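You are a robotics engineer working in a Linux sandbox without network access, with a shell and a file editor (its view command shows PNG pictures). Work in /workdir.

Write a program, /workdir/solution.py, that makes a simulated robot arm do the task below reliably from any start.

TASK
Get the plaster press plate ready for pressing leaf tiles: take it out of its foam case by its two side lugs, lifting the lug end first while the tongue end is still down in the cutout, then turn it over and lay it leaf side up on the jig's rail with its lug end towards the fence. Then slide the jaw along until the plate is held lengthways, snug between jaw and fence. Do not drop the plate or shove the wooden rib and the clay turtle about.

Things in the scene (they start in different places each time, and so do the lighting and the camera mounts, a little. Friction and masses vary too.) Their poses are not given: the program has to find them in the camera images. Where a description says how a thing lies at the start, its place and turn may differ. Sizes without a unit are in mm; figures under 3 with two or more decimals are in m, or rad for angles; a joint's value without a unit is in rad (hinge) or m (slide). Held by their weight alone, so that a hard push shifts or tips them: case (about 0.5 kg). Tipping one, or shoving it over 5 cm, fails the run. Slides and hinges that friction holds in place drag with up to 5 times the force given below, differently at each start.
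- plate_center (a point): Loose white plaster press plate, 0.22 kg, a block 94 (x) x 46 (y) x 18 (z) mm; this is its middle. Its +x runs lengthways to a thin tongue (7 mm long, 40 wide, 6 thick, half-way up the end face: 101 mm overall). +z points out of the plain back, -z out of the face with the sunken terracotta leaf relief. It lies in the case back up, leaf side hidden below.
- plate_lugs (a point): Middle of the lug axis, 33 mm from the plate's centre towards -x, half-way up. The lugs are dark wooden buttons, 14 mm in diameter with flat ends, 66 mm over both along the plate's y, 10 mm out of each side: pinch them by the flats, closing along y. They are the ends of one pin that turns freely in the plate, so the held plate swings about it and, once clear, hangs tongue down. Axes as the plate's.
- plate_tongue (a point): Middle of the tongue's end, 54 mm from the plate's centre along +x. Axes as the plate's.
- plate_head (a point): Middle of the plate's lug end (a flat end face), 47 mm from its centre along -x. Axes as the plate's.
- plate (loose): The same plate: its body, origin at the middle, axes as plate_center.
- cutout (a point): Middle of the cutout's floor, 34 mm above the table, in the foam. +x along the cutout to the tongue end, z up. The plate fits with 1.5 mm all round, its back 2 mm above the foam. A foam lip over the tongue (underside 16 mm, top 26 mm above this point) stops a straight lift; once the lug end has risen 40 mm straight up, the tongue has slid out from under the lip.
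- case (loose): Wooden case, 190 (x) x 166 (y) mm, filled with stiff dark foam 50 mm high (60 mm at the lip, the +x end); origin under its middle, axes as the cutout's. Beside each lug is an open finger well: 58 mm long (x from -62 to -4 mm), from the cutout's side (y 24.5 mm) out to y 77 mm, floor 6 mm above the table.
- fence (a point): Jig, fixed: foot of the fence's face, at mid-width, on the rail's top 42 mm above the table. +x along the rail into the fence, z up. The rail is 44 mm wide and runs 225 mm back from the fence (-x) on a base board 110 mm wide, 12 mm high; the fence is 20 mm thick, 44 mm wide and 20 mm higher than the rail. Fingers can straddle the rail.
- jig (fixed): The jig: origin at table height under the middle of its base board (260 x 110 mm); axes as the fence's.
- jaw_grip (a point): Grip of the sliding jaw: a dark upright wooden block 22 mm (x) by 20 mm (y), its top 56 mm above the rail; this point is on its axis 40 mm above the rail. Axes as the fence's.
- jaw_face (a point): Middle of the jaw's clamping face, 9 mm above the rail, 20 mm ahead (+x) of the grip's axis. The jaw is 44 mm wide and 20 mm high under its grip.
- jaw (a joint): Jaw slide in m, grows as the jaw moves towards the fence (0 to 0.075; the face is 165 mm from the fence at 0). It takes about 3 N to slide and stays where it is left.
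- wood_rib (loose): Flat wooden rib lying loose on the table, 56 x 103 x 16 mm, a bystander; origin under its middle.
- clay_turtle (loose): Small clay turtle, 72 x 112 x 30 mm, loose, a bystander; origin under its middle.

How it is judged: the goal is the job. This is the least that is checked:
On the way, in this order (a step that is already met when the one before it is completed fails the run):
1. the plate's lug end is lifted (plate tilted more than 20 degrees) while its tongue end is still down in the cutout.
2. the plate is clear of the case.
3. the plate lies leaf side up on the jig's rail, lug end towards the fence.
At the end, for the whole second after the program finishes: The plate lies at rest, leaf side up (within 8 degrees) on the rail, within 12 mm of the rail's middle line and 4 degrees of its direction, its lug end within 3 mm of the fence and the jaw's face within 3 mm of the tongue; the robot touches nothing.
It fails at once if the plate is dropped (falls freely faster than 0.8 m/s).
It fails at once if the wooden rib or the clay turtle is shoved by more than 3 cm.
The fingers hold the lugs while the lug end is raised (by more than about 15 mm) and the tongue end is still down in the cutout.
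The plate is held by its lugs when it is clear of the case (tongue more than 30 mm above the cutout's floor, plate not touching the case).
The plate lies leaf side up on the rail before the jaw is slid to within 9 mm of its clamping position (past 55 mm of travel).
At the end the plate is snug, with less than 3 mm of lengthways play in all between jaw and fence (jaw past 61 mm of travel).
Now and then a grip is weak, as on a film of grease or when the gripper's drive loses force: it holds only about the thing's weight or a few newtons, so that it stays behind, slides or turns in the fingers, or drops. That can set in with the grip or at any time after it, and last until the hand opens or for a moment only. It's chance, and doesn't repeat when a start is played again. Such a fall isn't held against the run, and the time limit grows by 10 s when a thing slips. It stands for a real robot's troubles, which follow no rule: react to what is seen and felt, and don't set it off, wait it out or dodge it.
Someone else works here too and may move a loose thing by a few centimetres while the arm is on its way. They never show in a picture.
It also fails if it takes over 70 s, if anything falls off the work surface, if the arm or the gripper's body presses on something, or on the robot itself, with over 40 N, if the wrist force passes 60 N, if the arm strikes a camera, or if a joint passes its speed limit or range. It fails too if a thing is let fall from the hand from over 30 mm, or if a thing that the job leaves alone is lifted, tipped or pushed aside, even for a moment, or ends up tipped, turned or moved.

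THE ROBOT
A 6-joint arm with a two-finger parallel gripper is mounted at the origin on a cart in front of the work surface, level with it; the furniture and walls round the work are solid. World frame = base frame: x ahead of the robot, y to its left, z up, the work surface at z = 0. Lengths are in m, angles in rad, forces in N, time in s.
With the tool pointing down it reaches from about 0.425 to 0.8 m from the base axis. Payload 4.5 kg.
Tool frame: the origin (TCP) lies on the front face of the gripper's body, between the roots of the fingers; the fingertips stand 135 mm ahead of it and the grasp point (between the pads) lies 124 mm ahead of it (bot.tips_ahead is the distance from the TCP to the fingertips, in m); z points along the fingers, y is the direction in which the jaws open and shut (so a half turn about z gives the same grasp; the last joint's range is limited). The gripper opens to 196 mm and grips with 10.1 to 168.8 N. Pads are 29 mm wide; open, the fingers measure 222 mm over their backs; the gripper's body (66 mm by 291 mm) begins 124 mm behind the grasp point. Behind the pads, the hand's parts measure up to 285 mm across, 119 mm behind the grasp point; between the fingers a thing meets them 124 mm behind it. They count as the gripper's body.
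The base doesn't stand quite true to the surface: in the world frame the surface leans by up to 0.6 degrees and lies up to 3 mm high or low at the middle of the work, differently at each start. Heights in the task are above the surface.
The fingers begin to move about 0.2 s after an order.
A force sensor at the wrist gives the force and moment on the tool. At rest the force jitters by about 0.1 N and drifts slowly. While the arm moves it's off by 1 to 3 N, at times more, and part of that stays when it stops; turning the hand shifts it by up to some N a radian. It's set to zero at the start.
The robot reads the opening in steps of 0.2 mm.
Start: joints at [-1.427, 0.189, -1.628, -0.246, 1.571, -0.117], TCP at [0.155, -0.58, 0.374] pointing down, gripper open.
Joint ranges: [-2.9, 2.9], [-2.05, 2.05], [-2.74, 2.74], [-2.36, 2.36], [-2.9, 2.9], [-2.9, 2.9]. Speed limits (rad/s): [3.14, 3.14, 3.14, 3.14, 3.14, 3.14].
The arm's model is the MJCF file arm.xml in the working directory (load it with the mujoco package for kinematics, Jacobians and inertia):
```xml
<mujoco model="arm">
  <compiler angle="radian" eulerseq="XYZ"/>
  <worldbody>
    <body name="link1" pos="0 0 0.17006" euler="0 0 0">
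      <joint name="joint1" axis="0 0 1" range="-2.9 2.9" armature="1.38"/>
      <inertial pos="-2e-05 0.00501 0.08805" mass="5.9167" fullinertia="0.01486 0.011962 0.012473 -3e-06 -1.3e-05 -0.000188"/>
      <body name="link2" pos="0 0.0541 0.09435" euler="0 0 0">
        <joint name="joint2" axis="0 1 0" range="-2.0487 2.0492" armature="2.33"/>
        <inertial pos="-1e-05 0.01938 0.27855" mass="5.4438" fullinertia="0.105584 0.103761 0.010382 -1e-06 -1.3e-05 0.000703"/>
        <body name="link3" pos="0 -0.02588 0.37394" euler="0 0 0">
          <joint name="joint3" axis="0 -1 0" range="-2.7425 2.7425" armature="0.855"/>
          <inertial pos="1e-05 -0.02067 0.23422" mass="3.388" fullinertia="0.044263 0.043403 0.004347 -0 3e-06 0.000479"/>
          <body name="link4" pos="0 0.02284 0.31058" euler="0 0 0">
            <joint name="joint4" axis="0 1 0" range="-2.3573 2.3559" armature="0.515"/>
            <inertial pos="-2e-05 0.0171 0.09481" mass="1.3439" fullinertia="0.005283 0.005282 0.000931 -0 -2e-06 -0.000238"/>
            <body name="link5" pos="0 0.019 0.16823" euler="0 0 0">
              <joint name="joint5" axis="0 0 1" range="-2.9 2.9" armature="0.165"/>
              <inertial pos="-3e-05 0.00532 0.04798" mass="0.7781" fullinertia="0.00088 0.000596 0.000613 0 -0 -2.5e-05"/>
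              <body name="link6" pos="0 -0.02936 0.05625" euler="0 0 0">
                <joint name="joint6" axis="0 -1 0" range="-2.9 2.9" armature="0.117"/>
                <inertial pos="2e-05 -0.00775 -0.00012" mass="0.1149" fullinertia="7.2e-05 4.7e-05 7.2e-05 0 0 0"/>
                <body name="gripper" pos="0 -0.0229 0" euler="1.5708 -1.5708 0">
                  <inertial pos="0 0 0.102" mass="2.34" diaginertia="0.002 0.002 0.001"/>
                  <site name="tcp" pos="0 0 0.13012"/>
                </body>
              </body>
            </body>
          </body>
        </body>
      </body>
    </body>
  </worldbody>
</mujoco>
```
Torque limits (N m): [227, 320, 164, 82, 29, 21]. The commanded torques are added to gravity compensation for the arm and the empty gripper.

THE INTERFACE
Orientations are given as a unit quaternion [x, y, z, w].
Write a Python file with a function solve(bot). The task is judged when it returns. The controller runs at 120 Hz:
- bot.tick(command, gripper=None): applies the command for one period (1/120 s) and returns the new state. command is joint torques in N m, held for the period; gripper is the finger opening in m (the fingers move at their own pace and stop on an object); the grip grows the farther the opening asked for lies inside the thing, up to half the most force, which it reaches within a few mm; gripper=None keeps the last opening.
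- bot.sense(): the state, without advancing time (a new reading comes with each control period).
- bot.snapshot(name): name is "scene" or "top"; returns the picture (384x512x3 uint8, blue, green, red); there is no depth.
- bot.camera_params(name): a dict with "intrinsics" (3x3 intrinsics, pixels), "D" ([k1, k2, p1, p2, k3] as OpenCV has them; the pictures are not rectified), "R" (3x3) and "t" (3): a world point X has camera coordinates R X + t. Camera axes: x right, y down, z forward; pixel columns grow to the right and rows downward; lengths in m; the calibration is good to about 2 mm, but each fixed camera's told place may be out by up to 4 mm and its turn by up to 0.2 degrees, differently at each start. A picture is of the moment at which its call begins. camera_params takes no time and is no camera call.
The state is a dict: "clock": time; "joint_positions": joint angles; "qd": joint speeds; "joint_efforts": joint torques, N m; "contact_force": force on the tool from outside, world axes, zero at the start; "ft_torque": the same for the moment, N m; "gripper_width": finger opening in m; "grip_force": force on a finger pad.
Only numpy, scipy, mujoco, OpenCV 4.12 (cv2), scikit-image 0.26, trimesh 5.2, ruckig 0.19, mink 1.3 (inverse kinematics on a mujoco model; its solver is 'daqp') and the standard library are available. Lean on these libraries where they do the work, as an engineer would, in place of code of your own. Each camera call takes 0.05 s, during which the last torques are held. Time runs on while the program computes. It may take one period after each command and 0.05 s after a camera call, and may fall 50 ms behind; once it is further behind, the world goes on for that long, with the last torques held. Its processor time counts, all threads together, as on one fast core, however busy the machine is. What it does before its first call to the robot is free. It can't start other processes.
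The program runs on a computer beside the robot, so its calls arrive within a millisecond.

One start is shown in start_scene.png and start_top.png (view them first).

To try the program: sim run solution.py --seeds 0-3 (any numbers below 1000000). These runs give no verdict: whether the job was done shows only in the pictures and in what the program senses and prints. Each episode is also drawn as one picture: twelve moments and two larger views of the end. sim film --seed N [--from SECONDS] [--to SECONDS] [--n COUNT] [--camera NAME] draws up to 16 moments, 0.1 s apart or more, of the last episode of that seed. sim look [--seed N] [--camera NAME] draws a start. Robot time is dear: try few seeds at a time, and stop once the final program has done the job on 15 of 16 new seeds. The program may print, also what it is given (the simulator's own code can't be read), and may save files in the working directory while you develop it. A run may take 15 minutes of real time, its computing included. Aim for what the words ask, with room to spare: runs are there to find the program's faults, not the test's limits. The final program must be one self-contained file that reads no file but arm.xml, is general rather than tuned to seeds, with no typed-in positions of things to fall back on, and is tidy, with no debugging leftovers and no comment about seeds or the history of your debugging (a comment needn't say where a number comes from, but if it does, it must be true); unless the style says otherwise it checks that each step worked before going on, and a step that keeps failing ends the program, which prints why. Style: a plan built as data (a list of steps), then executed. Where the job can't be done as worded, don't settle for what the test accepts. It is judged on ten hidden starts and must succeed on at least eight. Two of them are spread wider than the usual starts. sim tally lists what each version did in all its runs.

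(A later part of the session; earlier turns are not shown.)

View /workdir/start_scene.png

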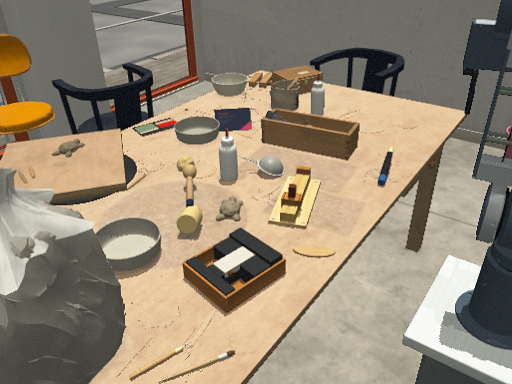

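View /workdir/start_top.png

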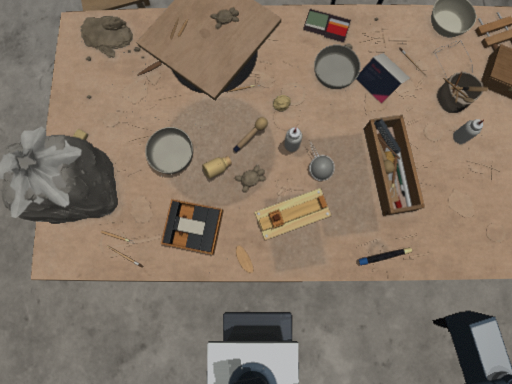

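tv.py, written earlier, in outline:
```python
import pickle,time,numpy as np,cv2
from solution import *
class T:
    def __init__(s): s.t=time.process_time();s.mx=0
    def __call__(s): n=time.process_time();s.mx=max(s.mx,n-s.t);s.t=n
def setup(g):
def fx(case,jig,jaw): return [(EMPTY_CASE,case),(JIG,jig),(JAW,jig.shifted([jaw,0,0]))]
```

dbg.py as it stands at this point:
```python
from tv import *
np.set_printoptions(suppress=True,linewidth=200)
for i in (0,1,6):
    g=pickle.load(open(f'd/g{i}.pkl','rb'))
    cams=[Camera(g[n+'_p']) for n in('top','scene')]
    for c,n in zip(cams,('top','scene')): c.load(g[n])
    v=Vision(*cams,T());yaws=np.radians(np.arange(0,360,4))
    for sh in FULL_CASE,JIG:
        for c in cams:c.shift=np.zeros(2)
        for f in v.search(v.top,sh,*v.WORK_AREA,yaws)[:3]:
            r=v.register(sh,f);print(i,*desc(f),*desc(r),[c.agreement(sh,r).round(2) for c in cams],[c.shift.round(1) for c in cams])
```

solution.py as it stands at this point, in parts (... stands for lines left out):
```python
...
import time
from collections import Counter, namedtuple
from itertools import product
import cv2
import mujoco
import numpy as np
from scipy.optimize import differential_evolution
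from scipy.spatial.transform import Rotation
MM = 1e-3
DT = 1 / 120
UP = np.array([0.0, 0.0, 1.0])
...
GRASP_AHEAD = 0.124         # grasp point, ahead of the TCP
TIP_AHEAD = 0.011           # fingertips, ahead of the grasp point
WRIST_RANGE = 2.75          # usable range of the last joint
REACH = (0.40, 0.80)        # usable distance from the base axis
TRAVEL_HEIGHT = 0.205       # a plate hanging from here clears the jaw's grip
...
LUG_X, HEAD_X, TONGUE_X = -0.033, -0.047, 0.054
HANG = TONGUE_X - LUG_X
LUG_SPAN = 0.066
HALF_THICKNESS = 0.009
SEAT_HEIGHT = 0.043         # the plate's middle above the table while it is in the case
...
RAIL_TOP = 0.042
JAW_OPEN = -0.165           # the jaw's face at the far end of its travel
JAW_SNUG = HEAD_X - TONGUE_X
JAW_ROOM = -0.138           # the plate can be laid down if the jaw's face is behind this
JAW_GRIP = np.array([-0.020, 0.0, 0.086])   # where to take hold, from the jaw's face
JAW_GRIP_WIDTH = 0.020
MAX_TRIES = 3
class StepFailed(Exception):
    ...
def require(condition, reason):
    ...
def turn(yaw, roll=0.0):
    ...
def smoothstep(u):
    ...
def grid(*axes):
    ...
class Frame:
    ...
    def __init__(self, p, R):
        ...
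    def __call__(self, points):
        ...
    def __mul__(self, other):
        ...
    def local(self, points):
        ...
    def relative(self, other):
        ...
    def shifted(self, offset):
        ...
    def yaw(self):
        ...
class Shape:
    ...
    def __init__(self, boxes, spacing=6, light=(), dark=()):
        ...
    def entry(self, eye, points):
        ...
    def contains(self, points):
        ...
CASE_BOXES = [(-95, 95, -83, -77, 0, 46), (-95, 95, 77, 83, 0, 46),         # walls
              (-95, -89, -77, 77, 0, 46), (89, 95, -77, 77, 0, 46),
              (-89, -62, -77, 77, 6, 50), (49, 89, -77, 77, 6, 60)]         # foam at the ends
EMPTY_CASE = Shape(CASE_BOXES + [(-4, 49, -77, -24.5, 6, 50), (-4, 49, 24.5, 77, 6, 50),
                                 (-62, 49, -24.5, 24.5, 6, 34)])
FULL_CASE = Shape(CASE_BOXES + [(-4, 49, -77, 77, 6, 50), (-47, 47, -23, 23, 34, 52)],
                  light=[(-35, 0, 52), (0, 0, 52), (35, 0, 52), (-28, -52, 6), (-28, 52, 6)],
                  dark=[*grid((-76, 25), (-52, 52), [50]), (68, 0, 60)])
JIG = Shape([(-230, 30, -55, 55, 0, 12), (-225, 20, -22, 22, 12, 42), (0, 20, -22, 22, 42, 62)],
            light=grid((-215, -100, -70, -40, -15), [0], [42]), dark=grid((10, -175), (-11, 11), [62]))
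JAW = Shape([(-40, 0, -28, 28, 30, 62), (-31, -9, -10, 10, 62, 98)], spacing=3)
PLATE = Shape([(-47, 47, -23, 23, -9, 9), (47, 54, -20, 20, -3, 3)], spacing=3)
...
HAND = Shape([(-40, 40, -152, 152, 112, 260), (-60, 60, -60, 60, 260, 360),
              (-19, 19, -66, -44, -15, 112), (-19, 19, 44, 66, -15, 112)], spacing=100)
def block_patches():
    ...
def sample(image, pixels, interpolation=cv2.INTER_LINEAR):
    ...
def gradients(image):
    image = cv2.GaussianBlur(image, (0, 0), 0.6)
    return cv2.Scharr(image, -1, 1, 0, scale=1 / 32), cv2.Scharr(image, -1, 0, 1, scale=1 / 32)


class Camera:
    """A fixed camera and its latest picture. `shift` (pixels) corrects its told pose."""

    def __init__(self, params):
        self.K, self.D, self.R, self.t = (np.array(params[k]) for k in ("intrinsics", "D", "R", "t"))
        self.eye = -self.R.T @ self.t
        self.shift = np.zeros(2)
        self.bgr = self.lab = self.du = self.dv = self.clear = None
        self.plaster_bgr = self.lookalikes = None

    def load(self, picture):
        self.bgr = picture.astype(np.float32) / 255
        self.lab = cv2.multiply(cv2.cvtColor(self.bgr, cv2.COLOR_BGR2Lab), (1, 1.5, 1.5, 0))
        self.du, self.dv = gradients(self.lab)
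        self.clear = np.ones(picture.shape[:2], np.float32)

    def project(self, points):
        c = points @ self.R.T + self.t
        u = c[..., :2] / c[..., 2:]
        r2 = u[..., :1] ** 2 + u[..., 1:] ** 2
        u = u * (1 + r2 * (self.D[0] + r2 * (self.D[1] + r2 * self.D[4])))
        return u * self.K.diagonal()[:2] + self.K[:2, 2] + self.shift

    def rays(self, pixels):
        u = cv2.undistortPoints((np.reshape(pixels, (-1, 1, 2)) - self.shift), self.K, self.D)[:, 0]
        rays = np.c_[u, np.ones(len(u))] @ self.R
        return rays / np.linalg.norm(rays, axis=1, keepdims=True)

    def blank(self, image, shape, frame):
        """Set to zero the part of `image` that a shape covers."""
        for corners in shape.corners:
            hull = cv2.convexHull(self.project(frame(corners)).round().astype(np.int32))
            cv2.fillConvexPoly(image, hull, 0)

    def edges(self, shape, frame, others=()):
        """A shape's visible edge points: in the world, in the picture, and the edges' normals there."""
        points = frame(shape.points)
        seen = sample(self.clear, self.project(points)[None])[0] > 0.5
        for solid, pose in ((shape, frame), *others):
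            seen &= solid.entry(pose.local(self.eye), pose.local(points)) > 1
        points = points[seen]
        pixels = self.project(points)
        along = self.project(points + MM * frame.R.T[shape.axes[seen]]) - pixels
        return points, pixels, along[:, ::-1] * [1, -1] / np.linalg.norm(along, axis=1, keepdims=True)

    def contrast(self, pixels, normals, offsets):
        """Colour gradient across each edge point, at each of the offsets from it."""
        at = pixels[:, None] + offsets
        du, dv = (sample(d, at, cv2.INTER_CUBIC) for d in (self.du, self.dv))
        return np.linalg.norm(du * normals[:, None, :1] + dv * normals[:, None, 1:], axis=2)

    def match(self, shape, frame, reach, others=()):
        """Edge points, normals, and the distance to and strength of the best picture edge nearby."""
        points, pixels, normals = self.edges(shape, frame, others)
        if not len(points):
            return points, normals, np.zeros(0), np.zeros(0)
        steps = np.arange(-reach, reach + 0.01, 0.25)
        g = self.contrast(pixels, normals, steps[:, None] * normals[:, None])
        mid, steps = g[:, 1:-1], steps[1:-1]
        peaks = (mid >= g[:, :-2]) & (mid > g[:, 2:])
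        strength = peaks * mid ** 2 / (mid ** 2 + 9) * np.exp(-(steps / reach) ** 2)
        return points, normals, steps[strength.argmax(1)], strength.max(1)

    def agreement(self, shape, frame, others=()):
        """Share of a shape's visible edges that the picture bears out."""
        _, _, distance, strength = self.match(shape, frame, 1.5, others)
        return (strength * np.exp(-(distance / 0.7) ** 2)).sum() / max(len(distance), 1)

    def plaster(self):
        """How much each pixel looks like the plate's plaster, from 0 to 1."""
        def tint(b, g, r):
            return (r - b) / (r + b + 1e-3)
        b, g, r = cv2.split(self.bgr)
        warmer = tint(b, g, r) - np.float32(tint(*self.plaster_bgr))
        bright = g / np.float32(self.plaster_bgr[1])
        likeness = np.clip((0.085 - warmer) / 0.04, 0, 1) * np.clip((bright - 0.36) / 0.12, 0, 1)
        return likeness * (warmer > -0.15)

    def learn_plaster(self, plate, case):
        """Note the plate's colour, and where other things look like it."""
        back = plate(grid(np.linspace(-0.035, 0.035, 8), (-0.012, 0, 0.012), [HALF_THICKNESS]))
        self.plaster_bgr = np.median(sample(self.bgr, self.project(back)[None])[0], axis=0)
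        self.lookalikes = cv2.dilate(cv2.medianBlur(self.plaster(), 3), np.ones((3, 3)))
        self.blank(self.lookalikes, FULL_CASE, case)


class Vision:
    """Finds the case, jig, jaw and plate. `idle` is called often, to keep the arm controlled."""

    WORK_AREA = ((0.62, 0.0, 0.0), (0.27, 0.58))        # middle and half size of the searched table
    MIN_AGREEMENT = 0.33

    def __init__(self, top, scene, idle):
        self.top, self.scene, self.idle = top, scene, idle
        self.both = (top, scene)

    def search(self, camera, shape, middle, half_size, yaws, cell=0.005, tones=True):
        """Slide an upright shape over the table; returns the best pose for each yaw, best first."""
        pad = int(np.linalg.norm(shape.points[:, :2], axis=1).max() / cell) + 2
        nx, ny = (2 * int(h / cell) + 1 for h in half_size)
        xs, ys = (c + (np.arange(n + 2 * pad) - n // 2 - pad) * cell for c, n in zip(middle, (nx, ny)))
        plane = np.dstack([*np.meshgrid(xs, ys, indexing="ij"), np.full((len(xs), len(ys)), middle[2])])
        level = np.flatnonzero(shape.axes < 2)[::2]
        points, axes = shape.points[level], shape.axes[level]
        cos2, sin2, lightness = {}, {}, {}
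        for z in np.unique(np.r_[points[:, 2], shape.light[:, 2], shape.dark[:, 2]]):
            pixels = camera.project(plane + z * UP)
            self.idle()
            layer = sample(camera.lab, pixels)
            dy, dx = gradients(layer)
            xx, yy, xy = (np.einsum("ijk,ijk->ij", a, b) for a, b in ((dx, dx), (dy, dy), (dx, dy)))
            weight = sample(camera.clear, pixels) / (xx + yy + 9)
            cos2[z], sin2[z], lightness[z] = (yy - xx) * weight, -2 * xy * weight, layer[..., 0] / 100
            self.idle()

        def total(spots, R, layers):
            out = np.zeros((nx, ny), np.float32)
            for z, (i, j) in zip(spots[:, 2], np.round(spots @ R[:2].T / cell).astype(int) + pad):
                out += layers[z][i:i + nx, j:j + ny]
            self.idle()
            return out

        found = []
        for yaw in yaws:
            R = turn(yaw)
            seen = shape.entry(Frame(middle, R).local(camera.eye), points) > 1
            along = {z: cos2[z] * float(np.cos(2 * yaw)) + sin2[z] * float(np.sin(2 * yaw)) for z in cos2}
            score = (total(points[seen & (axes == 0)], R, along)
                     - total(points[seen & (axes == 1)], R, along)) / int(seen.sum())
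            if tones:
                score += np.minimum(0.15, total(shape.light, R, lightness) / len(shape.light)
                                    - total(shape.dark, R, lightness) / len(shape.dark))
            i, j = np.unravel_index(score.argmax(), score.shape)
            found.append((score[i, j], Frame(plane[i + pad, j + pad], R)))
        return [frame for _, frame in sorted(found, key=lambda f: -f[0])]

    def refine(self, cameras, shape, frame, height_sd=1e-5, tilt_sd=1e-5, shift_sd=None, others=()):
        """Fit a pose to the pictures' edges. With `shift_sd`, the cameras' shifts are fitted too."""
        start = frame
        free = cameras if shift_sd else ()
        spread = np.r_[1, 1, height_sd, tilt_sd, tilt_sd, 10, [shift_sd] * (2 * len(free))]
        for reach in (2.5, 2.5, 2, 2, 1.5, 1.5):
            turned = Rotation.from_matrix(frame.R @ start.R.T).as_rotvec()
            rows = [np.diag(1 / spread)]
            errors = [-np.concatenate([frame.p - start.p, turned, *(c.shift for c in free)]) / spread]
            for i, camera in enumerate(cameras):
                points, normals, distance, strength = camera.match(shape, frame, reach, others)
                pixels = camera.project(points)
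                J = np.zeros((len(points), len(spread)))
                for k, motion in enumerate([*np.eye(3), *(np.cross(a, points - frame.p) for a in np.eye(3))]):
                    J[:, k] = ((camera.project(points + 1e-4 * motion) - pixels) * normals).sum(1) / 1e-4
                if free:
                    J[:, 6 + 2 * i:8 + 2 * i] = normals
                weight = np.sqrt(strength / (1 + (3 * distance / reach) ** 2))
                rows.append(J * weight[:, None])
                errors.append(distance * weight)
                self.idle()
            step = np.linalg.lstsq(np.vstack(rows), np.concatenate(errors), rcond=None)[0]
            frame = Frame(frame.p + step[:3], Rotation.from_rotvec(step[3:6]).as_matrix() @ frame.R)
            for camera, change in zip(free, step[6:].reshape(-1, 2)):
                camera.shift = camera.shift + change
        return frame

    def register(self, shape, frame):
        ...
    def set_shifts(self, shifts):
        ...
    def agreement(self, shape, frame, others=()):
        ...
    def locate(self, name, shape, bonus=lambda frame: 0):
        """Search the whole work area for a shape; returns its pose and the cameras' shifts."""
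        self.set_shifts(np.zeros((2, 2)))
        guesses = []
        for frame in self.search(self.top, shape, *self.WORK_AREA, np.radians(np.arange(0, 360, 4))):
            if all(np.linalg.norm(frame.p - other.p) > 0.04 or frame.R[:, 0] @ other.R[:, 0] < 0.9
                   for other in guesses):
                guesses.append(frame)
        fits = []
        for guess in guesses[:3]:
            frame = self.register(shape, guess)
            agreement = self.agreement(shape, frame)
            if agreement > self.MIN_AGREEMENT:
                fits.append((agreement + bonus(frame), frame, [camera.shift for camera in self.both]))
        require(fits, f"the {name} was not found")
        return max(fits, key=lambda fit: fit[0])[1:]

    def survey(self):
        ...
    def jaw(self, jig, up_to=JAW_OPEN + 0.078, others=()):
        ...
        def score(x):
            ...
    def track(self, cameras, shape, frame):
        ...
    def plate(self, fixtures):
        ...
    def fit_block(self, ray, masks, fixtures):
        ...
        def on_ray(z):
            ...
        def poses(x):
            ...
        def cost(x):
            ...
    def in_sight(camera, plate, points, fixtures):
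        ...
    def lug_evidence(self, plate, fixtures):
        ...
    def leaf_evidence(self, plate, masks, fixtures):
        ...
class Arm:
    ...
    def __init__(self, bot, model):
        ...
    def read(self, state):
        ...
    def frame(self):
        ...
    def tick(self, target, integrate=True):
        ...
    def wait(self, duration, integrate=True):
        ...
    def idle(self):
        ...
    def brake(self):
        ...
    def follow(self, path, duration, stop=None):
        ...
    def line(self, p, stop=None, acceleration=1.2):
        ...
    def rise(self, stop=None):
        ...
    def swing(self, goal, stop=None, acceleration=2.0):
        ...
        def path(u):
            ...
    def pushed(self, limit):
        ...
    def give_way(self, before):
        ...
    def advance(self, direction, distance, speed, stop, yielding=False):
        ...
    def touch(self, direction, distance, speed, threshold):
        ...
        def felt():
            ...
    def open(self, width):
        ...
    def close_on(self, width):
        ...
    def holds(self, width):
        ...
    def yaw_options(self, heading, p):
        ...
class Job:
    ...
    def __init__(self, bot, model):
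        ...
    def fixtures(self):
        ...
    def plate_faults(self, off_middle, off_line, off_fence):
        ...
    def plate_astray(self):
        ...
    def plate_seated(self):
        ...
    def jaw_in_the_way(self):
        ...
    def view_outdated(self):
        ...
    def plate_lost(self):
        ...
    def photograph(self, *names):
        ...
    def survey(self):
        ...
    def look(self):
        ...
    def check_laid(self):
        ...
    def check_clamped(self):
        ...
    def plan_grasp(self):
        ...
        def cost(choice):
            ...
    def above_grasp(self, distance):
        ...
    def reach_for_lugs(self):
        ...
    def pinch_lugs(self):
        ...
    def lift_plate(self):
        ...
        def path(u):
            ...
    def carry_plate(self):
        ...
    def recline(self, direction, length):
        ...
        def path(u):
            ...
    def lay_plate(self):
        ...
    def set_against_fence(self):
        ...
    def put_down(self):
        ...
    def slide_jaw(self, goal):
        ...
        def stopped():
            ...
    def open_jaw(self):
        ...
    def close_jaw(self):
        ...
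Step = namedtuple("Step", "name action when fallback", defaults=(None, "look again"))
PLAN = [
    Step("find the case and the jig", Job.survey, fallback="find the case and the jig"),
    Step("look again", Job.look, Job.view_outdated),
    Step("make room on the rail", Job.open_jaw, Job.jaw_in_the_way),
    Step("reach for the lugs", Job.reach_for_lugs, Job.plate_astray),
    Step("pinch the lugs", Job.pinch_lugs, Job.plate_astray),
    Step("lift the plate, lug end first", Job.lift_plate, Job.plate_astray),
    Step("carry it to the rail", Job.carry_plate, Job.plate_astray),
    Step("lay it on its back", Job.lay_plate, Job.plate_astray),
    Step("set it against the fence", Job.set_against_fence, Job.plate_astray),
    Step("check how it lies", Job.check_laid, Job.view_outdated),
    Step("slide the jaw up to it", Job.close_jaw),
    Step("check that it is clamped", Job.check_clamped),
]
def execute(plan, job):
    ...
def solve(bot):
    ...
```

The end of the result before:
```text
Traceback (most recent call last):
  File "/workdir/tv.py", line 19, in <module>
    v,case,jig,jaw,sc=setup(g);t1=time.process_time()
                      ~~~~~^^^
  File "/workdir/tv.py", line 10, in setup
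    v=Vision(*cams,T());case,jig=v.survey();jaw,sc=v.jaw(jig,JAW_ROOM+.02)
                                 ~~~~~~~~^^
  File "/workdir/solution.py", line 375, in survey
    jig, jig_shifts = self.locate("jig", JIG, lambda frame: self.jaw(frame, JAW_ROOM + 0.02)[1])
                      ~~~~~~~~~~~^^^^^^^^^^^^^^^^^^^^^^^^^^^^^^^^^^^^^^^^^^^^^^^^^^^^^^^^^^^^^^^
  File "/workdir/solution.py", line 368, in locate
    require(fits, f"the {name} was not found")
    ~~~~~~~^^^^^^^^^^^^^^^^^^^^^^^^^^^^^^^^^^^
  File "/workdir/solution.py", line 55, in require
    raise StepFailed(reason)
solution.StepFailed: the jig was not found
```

```bash
cd /workdir; cat > dbg.py <<'E'
from tv import *
np.set_printoptions(suppress=True,linewidth=200)
g=pickle.load(open(f'd/g0.pkl','rb'))
cams=[Camera(g[n+'_p']) for n in('top','scene')]
for c,n in zip(cams,('top','scene')): c.load(g[n])
v=Vision(*cams,T());yaws=np.radians(np.arange(0,360,4))
for f in v.search(v.top,JIG,*v.WORK_AREA,yaws)[:12]: print(*desc(f))
print(JIG.light,JIG.dark,np.bincount(JIG.axes[np.flatnonzero(JIG.axes<2)[::2]]))
E
python dbg.py
```

```text
[ 440. -470.    0.] [8. 0. 0.]
[ 420. -395.    0.] [12.  0.  0.]
[ 455. -440.    0.] [-172.    0.    0.]
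[ 455. -430.    0.] [-168.    0.    0.]
[ 635. -560.    0.] [-176.    0.    0.]
[ 570. -185.    0.] [-108.    0.    0.]
[ 565. -185.    0.] [-112.    0.    0.]
[ 865. -540.    0.] [4. 0. 0.]
[620. -50.   0.] [68.  0.  0.]
[615. -45.   0.] [72.  0.  0.]
[ 635. -555.    0.] [180.   0.   0.]
[ 565. -185.    0.] [-116.    0.    0.]
[[-0.215  0.     0.042]
 [-0.1    0.     0.042]
 [-0.07   0.     0.042]
 [-0.04   0.     0.042]
 [-0.015  0.     0.042]] [[ 0.01  -0.011  0.062]
 [ 0.01   0.011  0.062]
 [-0.175 -0.011  0.062]
 [-0.175  0.011  0.062]] [172  64]
```

```bash
cd /workdir; python - <<'E'
s=open('solution.py').read()
a=s.index("    def search(");b=s.index("    def refine(")
s=s[:a]+'''    def search(self, camera, shape, middle, half_size, yaws, cell=0.005, tones=True):
        """Slide an upright shape over the table; returns the best pose for each yaw, best first."""
        centre = (shape.lo.min(0) + shape.hi.max(0)) / 2 * [1, 1, 0]
        pad = int(np.linalg.norm((shape.points - centre)[:, :2], axis=1).max() / cell) + 2
        nx, ny = (2 * int(h / cell) + 1 for h in half_size)
        xs, ys = (c + (np.arange(n + 2 * pad) - n // 2 - pad) * cell for c, n in zip(middle, (nx, ny)))
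        plane = np.dstack([*np.meshgrid(xs, ys, indexing="ij"), np.full((len(xs), len(ys)), middle[2])])
        level = np.flatnonzero(shape.axes < 2)[::2]
        points, axes = shape.points[level], shape.axes[level]

        # The picture is laid flat at each height of the shape; edge directions are kept as double angles.
        cos2, sin2, lightness = {}, {}, {}
        for z in np.unique(np.r_[points[:, 2], shape.light[:, 2], shape.dark[:, 2]]):
            pixels = camera.project(plane + z * UP)
            self.idle()
            layer = sample(camera.lab, pixels)
            dy, dx = gradients(layer)
            xx, yy, xy = (np.einsum("ijk,ijk->ij", a, b) for a, b in ((dx, dx), (dy, dy), (dx, dy)))
            weight = sample(camera.clear, pixels) / (xx + yy + 9)
            cos2[z], sin2[z], lightness[z] = (yy - xx) * weight, -2 * xy * weight, layer[..., 0] / 100
            self.idle()

        def mean(spots, R, layers):
            total = np.zeros((nx, ny), np.float32)
            for z, (i, j) in zip(spots[:, 2], np.round((spots - centre) @ R[:2].T / cell).astype(int) + pad):
                total += layers[z][i:i + nx, j:j + ny]
            self.idle()
            return total / len(spots)

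        found = []
        for yaw in yaws:
            R = turn(yaw)
            seen = shape.entry(Frame(middle, R).local(camera.eye), points) > 1
            along = {z: cos2[z] * float(np.cos(2 * yaw)) + sin2[z] * float(np.sin(2 * yaw)) for z in cos2}
            score = (mean(points[seen & (axes == 0)], R, along) - mean(points[seen & (axes == 1)], R, along)) / 2
            if tones:
                score += np.minimum(mean(shape.light, R, lightness) - mean(shape.dark, R, lightness), 0.15)
            i, j = np.unravel_index(score.argmax(), score.shape)
            found.append((score[i, j], Frame(plane[i + pad, j + pad], R).shifted(-centre)))
        return [frame for _, frame in sorted(found, key=lambda f: -f[0])]

'''+s[b:]
s=s.replace("WORK_AREA = ((0.62, 0.0, 0.0), (0.27, 0.58))  ","WORK_AREA = ((0.61, 0.0, 0.0), (0.22, 0.52))  ").replace("guesses[:3]","guesses[:4]")
open('solution.py','w').write(s)
E
sed -i 's/found.append((score\[i, j\]/found.append((score[i, j]/' solution.py; python dbg.py | head -12; python tv.py
```

```text
[618.8 -50.1   0. ] [64.  0.  0.]
[ 485.2 -457.     0. ] [-176.    0.    0.]
[620.9 -52.1   0. ] [56.  0.  0.]
[616.9 514.3   0. ] [48.  0.  0.]
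[616.6 514.3   0. ] [40.  0.  0.]
[599.  539.2   0. ] [20.  0.  0.]
[745. 280.   0.] [0. 0. 0.]
[744.8 292.    0. ] [4. 0. 0.]
[ 489.  -506.1    0. ] [8. 0. 0.]
[ 592.8 -489.2    0. ] [12.  0.  0.]
[622.5 -52.3   0. ] [68.  0.  0.]
[615.9 -49.9   0. ] [72.  0.  0.]
0 [529.1 298.   -0.2] [620.9 -37.1  -3.5] 69.7 -140 [0.46 0.44 0.24 1.55 0.31 0.02] [-9.1 -0.7 52.4] [ -0.1   0.2 -22.8]
/workdir/solution.py:294: RuntimeWarning: invalid value encountered in divide
  return total / len(spots)
/workdir/solution.py:294: RuntimeWarning: invalid value encountered in divide
  return total / len(spots)
Traceback (most recent call last):
  File "/workdir/tv.py", line 19, in <module>
    v,case,jig,jaw,sc=setup(g);t1=time.process_time()
                      ~~~~~^^^
  File "/workdir/tv.py", line 10, in setup
    v=Vision(*cams,T());case,jig=v.survey();jaw,sc=v.jaw(jig,JAW_ROOM+.02)
                                 ~~~~~~~~^^
  File "/workdir/solution.py", line 376, in survey
    jig, jig_shifts = self.locate("jig", JIG, lambda frame: self.jaw(frame, JAW_ROOM + 0.02)[1])
                      ~~~~~~~~~~~^^^^^^^^^^^^^^^^^^^^^^^^^^^^^^^^^^^^^^^^^^^^^^^^^^^^^^^^^^^^^^^
  File "/workdir/solution.py", line 369, in locate
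    require(fits, f"the {name} was not found")
    ~~~~~~~^^^^^^^^^^^^^^^^^^^^^^^^^^^^^^^^^^^
  File "/workdir/solution.py", line 55, in require
    raise StepFailed(reason)
solution.StepFailed: the jig was not found
```

```bash
cd /workdir; sed -i 's/np.flatnonzero(shape.axes < 2)\[::2\]/np.flatnonzero(shape.axes < 2)[::3]/' solution.py; python dbg.py | head -12; python tv.py
```

```text
[ 569.1 -185.1    0. ] [-108.    0.    0.]
[ 567.5 -182.7    0. ] [-112.    0.    0.]
[ 566.2 -184.9    0. ] [-116.    0.    0.]
[ 570.8 -187.     0. ] [-104.    0.    0.]
[ 631.  -518.9    0. ] [-172.    0.    0.]
[ 565.  -186.6    0. ] [-120.    0.    0.]
[ 632.2 -525.8    0. ] [-168.    0.    0.]
[ 638.9 -532.6    0. ] [-164.    0.    0.]
[473.9 297.6   0. ] [164.   0.   0.]
[ 567.6 -183.5    0. ] [-100.    0.    0.]
[ 824.  -491.1    0. ] [8. 0. 0.]
[471.  304.2   0. ] [160.   0.   0.]
0 [529.8 301.2   0.4] [ 564.1 -187.1   -2.4] -110.3 -147 [0.6  0.65 0.54 1.72 0.35 0.02] [-0.6  0.1 43.1] [-0.7 -0.3  2.4]
1 [601.7 256.2  -1.9] [ 478.5 -194.3   -2.7] -88.4 -160 [0.57 0.63 0.58 1.65 0.32 0.02] [-0.2 -1.1 46.7] [1.4 4.6 1.5]
2 [609.4 223.3  -2.7] [ 508.7 -223.2   -5.3] -104.2 -155 [0.63 0.59 0.59 1.67 0.34 0.02] [ 0.2  1.3 39.4] [ 0.3 -0.2 17.1]
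3 [602.5 200.5  -2. ] [ 546.4 -400.4   -3.3] -89.3 -157 [0.62 0.6  0.5  1.6  0.34 0.02] [-0.4 -0.2 43.8] [-0.2 -0.6  2.4]
4 [583.9 206.   -1.1] [ 549.8 -326.9    0.9] -90.8 -157 [0.64 0.62 0.51 1.68 0.34 0.02] [-0.8 -1.8 52.4] [-0.4  8.9 -8.2]
5 [506.3 187.9  -1.7] [ 595.4 -319.9   -3.5] -100.7 -157 [0.63 0.61 0.53 1.64 0.34 0.02] [-0.8 -1.7 52.4] [-0.   9.5 -7.5]
6 [531.3 105.3   0.9] [ 593.4 -369.4   -1.7] -75.9 -166 [0.62 0.57 0.52 1.62 0.33 0.02] [ 1.  -0.1 43.9] [0.5 1.7 1.8]
7 [559.2 239.4  -0. ] [ 492.5 -300.3   -4.9] -99.2 -160 [0.63 0.6  0.43 1.66 0.35 0.02] [-0.5 -0.3 44. ] [-0.   0.2  1.9]
8 [506.9 276.3  -0.9] [ 523.8 -333.7   -1.1] -99.6 -162 [0.62 0.58 0.5  1.67 0.31 0.02] [ 0.  -1.5 49.7] [3.7 9.2 6.3]
9 [605.6 182.3  -3.4] [ 586.4 -353.4   -3.5] -107.3 -165 [0.66 0.68 0.61 1.62 0.3  0.02] [ 1.6 -0.1 48.2] [ 2.4 10.4  6.7]
10 [545.8 126.1  -0.6] [ 475.2 -308.1   -1.9] -96.6 -154 [0.62 0.58 0.56 1.61 0.36 0.02] [ 0.  -0.3 43.2] [-0.8 -0.7  2. ]
11 [530.9 140.2  -5.5] [ 540.3 -355.9   -2.8] -89.4 -154 [0.56 0.53 0.46 1.55 0.32 0.02] [ 0.   0.  43.2] [-0.9 -1.3  2.7]
12 [610.7 224.1  -1.6] [ 518.7 -318.6    0.6] -88.4 -164 [0.64 0.66 0.53 1.7  0.3  0.02] [ 1.5 -0.2 48.4] [  2.5   8.7 -13.5]
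13 [512.2 248.4  -0.1] [ 626.3 -208.6   -0.9] -77.4 -164 [0.62 0.6  0.59 1.64 0.38 0.02] [-0.1  0.2 43.3] [-0.9 -1.   2.2]
14 [492.3  84.7  -3. ] [ 619.7 -286.7   -2.4] -107.2 -152 [0.65 0.61 0.6  1.75 0.36 0.02] [ 0.3 -0.6 45.7] [1.2 2.9 3.8]
15 [548.3 310.6  -1.7] [ 646.9 -208.3   -6.5] -96.0 -162 [0.64 0.59 0.54 1.69 0.33 0.02] [ 0.1 -0.2 43.7] [-0.1  0.7  2. ]
16 [531.3 243.5  -1.8] [ 592.2 -321.4   -2.6] -82.1 -162 [0.62 0.6  0.52 1.59 0.33 0.02] [-0.1 -0.4 44. ] [-0.2 -0.1  1. ]
17 [544.5 261.4   0.5] [ 621.6 -270.3   -2.8] -85.9 -164 [0.62 0.56 0.54 1.65 0.32 0.02] [-0.6  0.  43.3] [-0.6 -1.   2.2]
18 [562.5 235.7  -2.1] [ 523.3 -267.2   -3.4] -80.5 -146 [0.64 0.59 0.58 1.62 0.35 0.02] [-0.5 -0.3 43.5] [-0.4 -0.3  3.1]
19 [573.2 254.4  -1.8] [ 447.4 -150.8   -2.8] -92.5 -156 [0.65 0.67 0.56 1.71 0.37 0.02] [-0.3 -0.6 43.7] [-0.3  0.   2. ]
(array([ 0.1,  0.1, -0. ]), array([-0.,  0., -0.]))
(np.float64(-0.10049999999999995), np.float64(0.5172871891834483)) (array([-47.8,   1.9,  51.6]), array([179.3,   0.5, 176.6]))
(array([-0.2,  0.1,  0. ]), array([-0., -0.,  0.])) 0.5809996240383962
(array([-0.2,  0.1,  0. ]), array([-0., -0.,  0.])) 0.581101542448283
(array([-0.2,  0.1,  0. ]), array([-0., -0.,  0.])) 0.5819132770342352
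(array([-0.2,  0.1,  0. ]), array([-0., -0.,  0.])) 0.5822964189028026
(array([-0.2,  0.1,  0. ]), array([-0., -0.,  0.])) 0.5801668283938899
(array([-0.2,  0.1,  0. ]), array([-0., -0.,  0.])) 0.5812358244531912
(array([-0.2,  0.1,  0. ]), array([-0., -0.,  0.])) 0.582037986066984
(array([-0.2,  0.1,  0. ]), array([-0., -0.,  0.])) 0.5823643581288752
```

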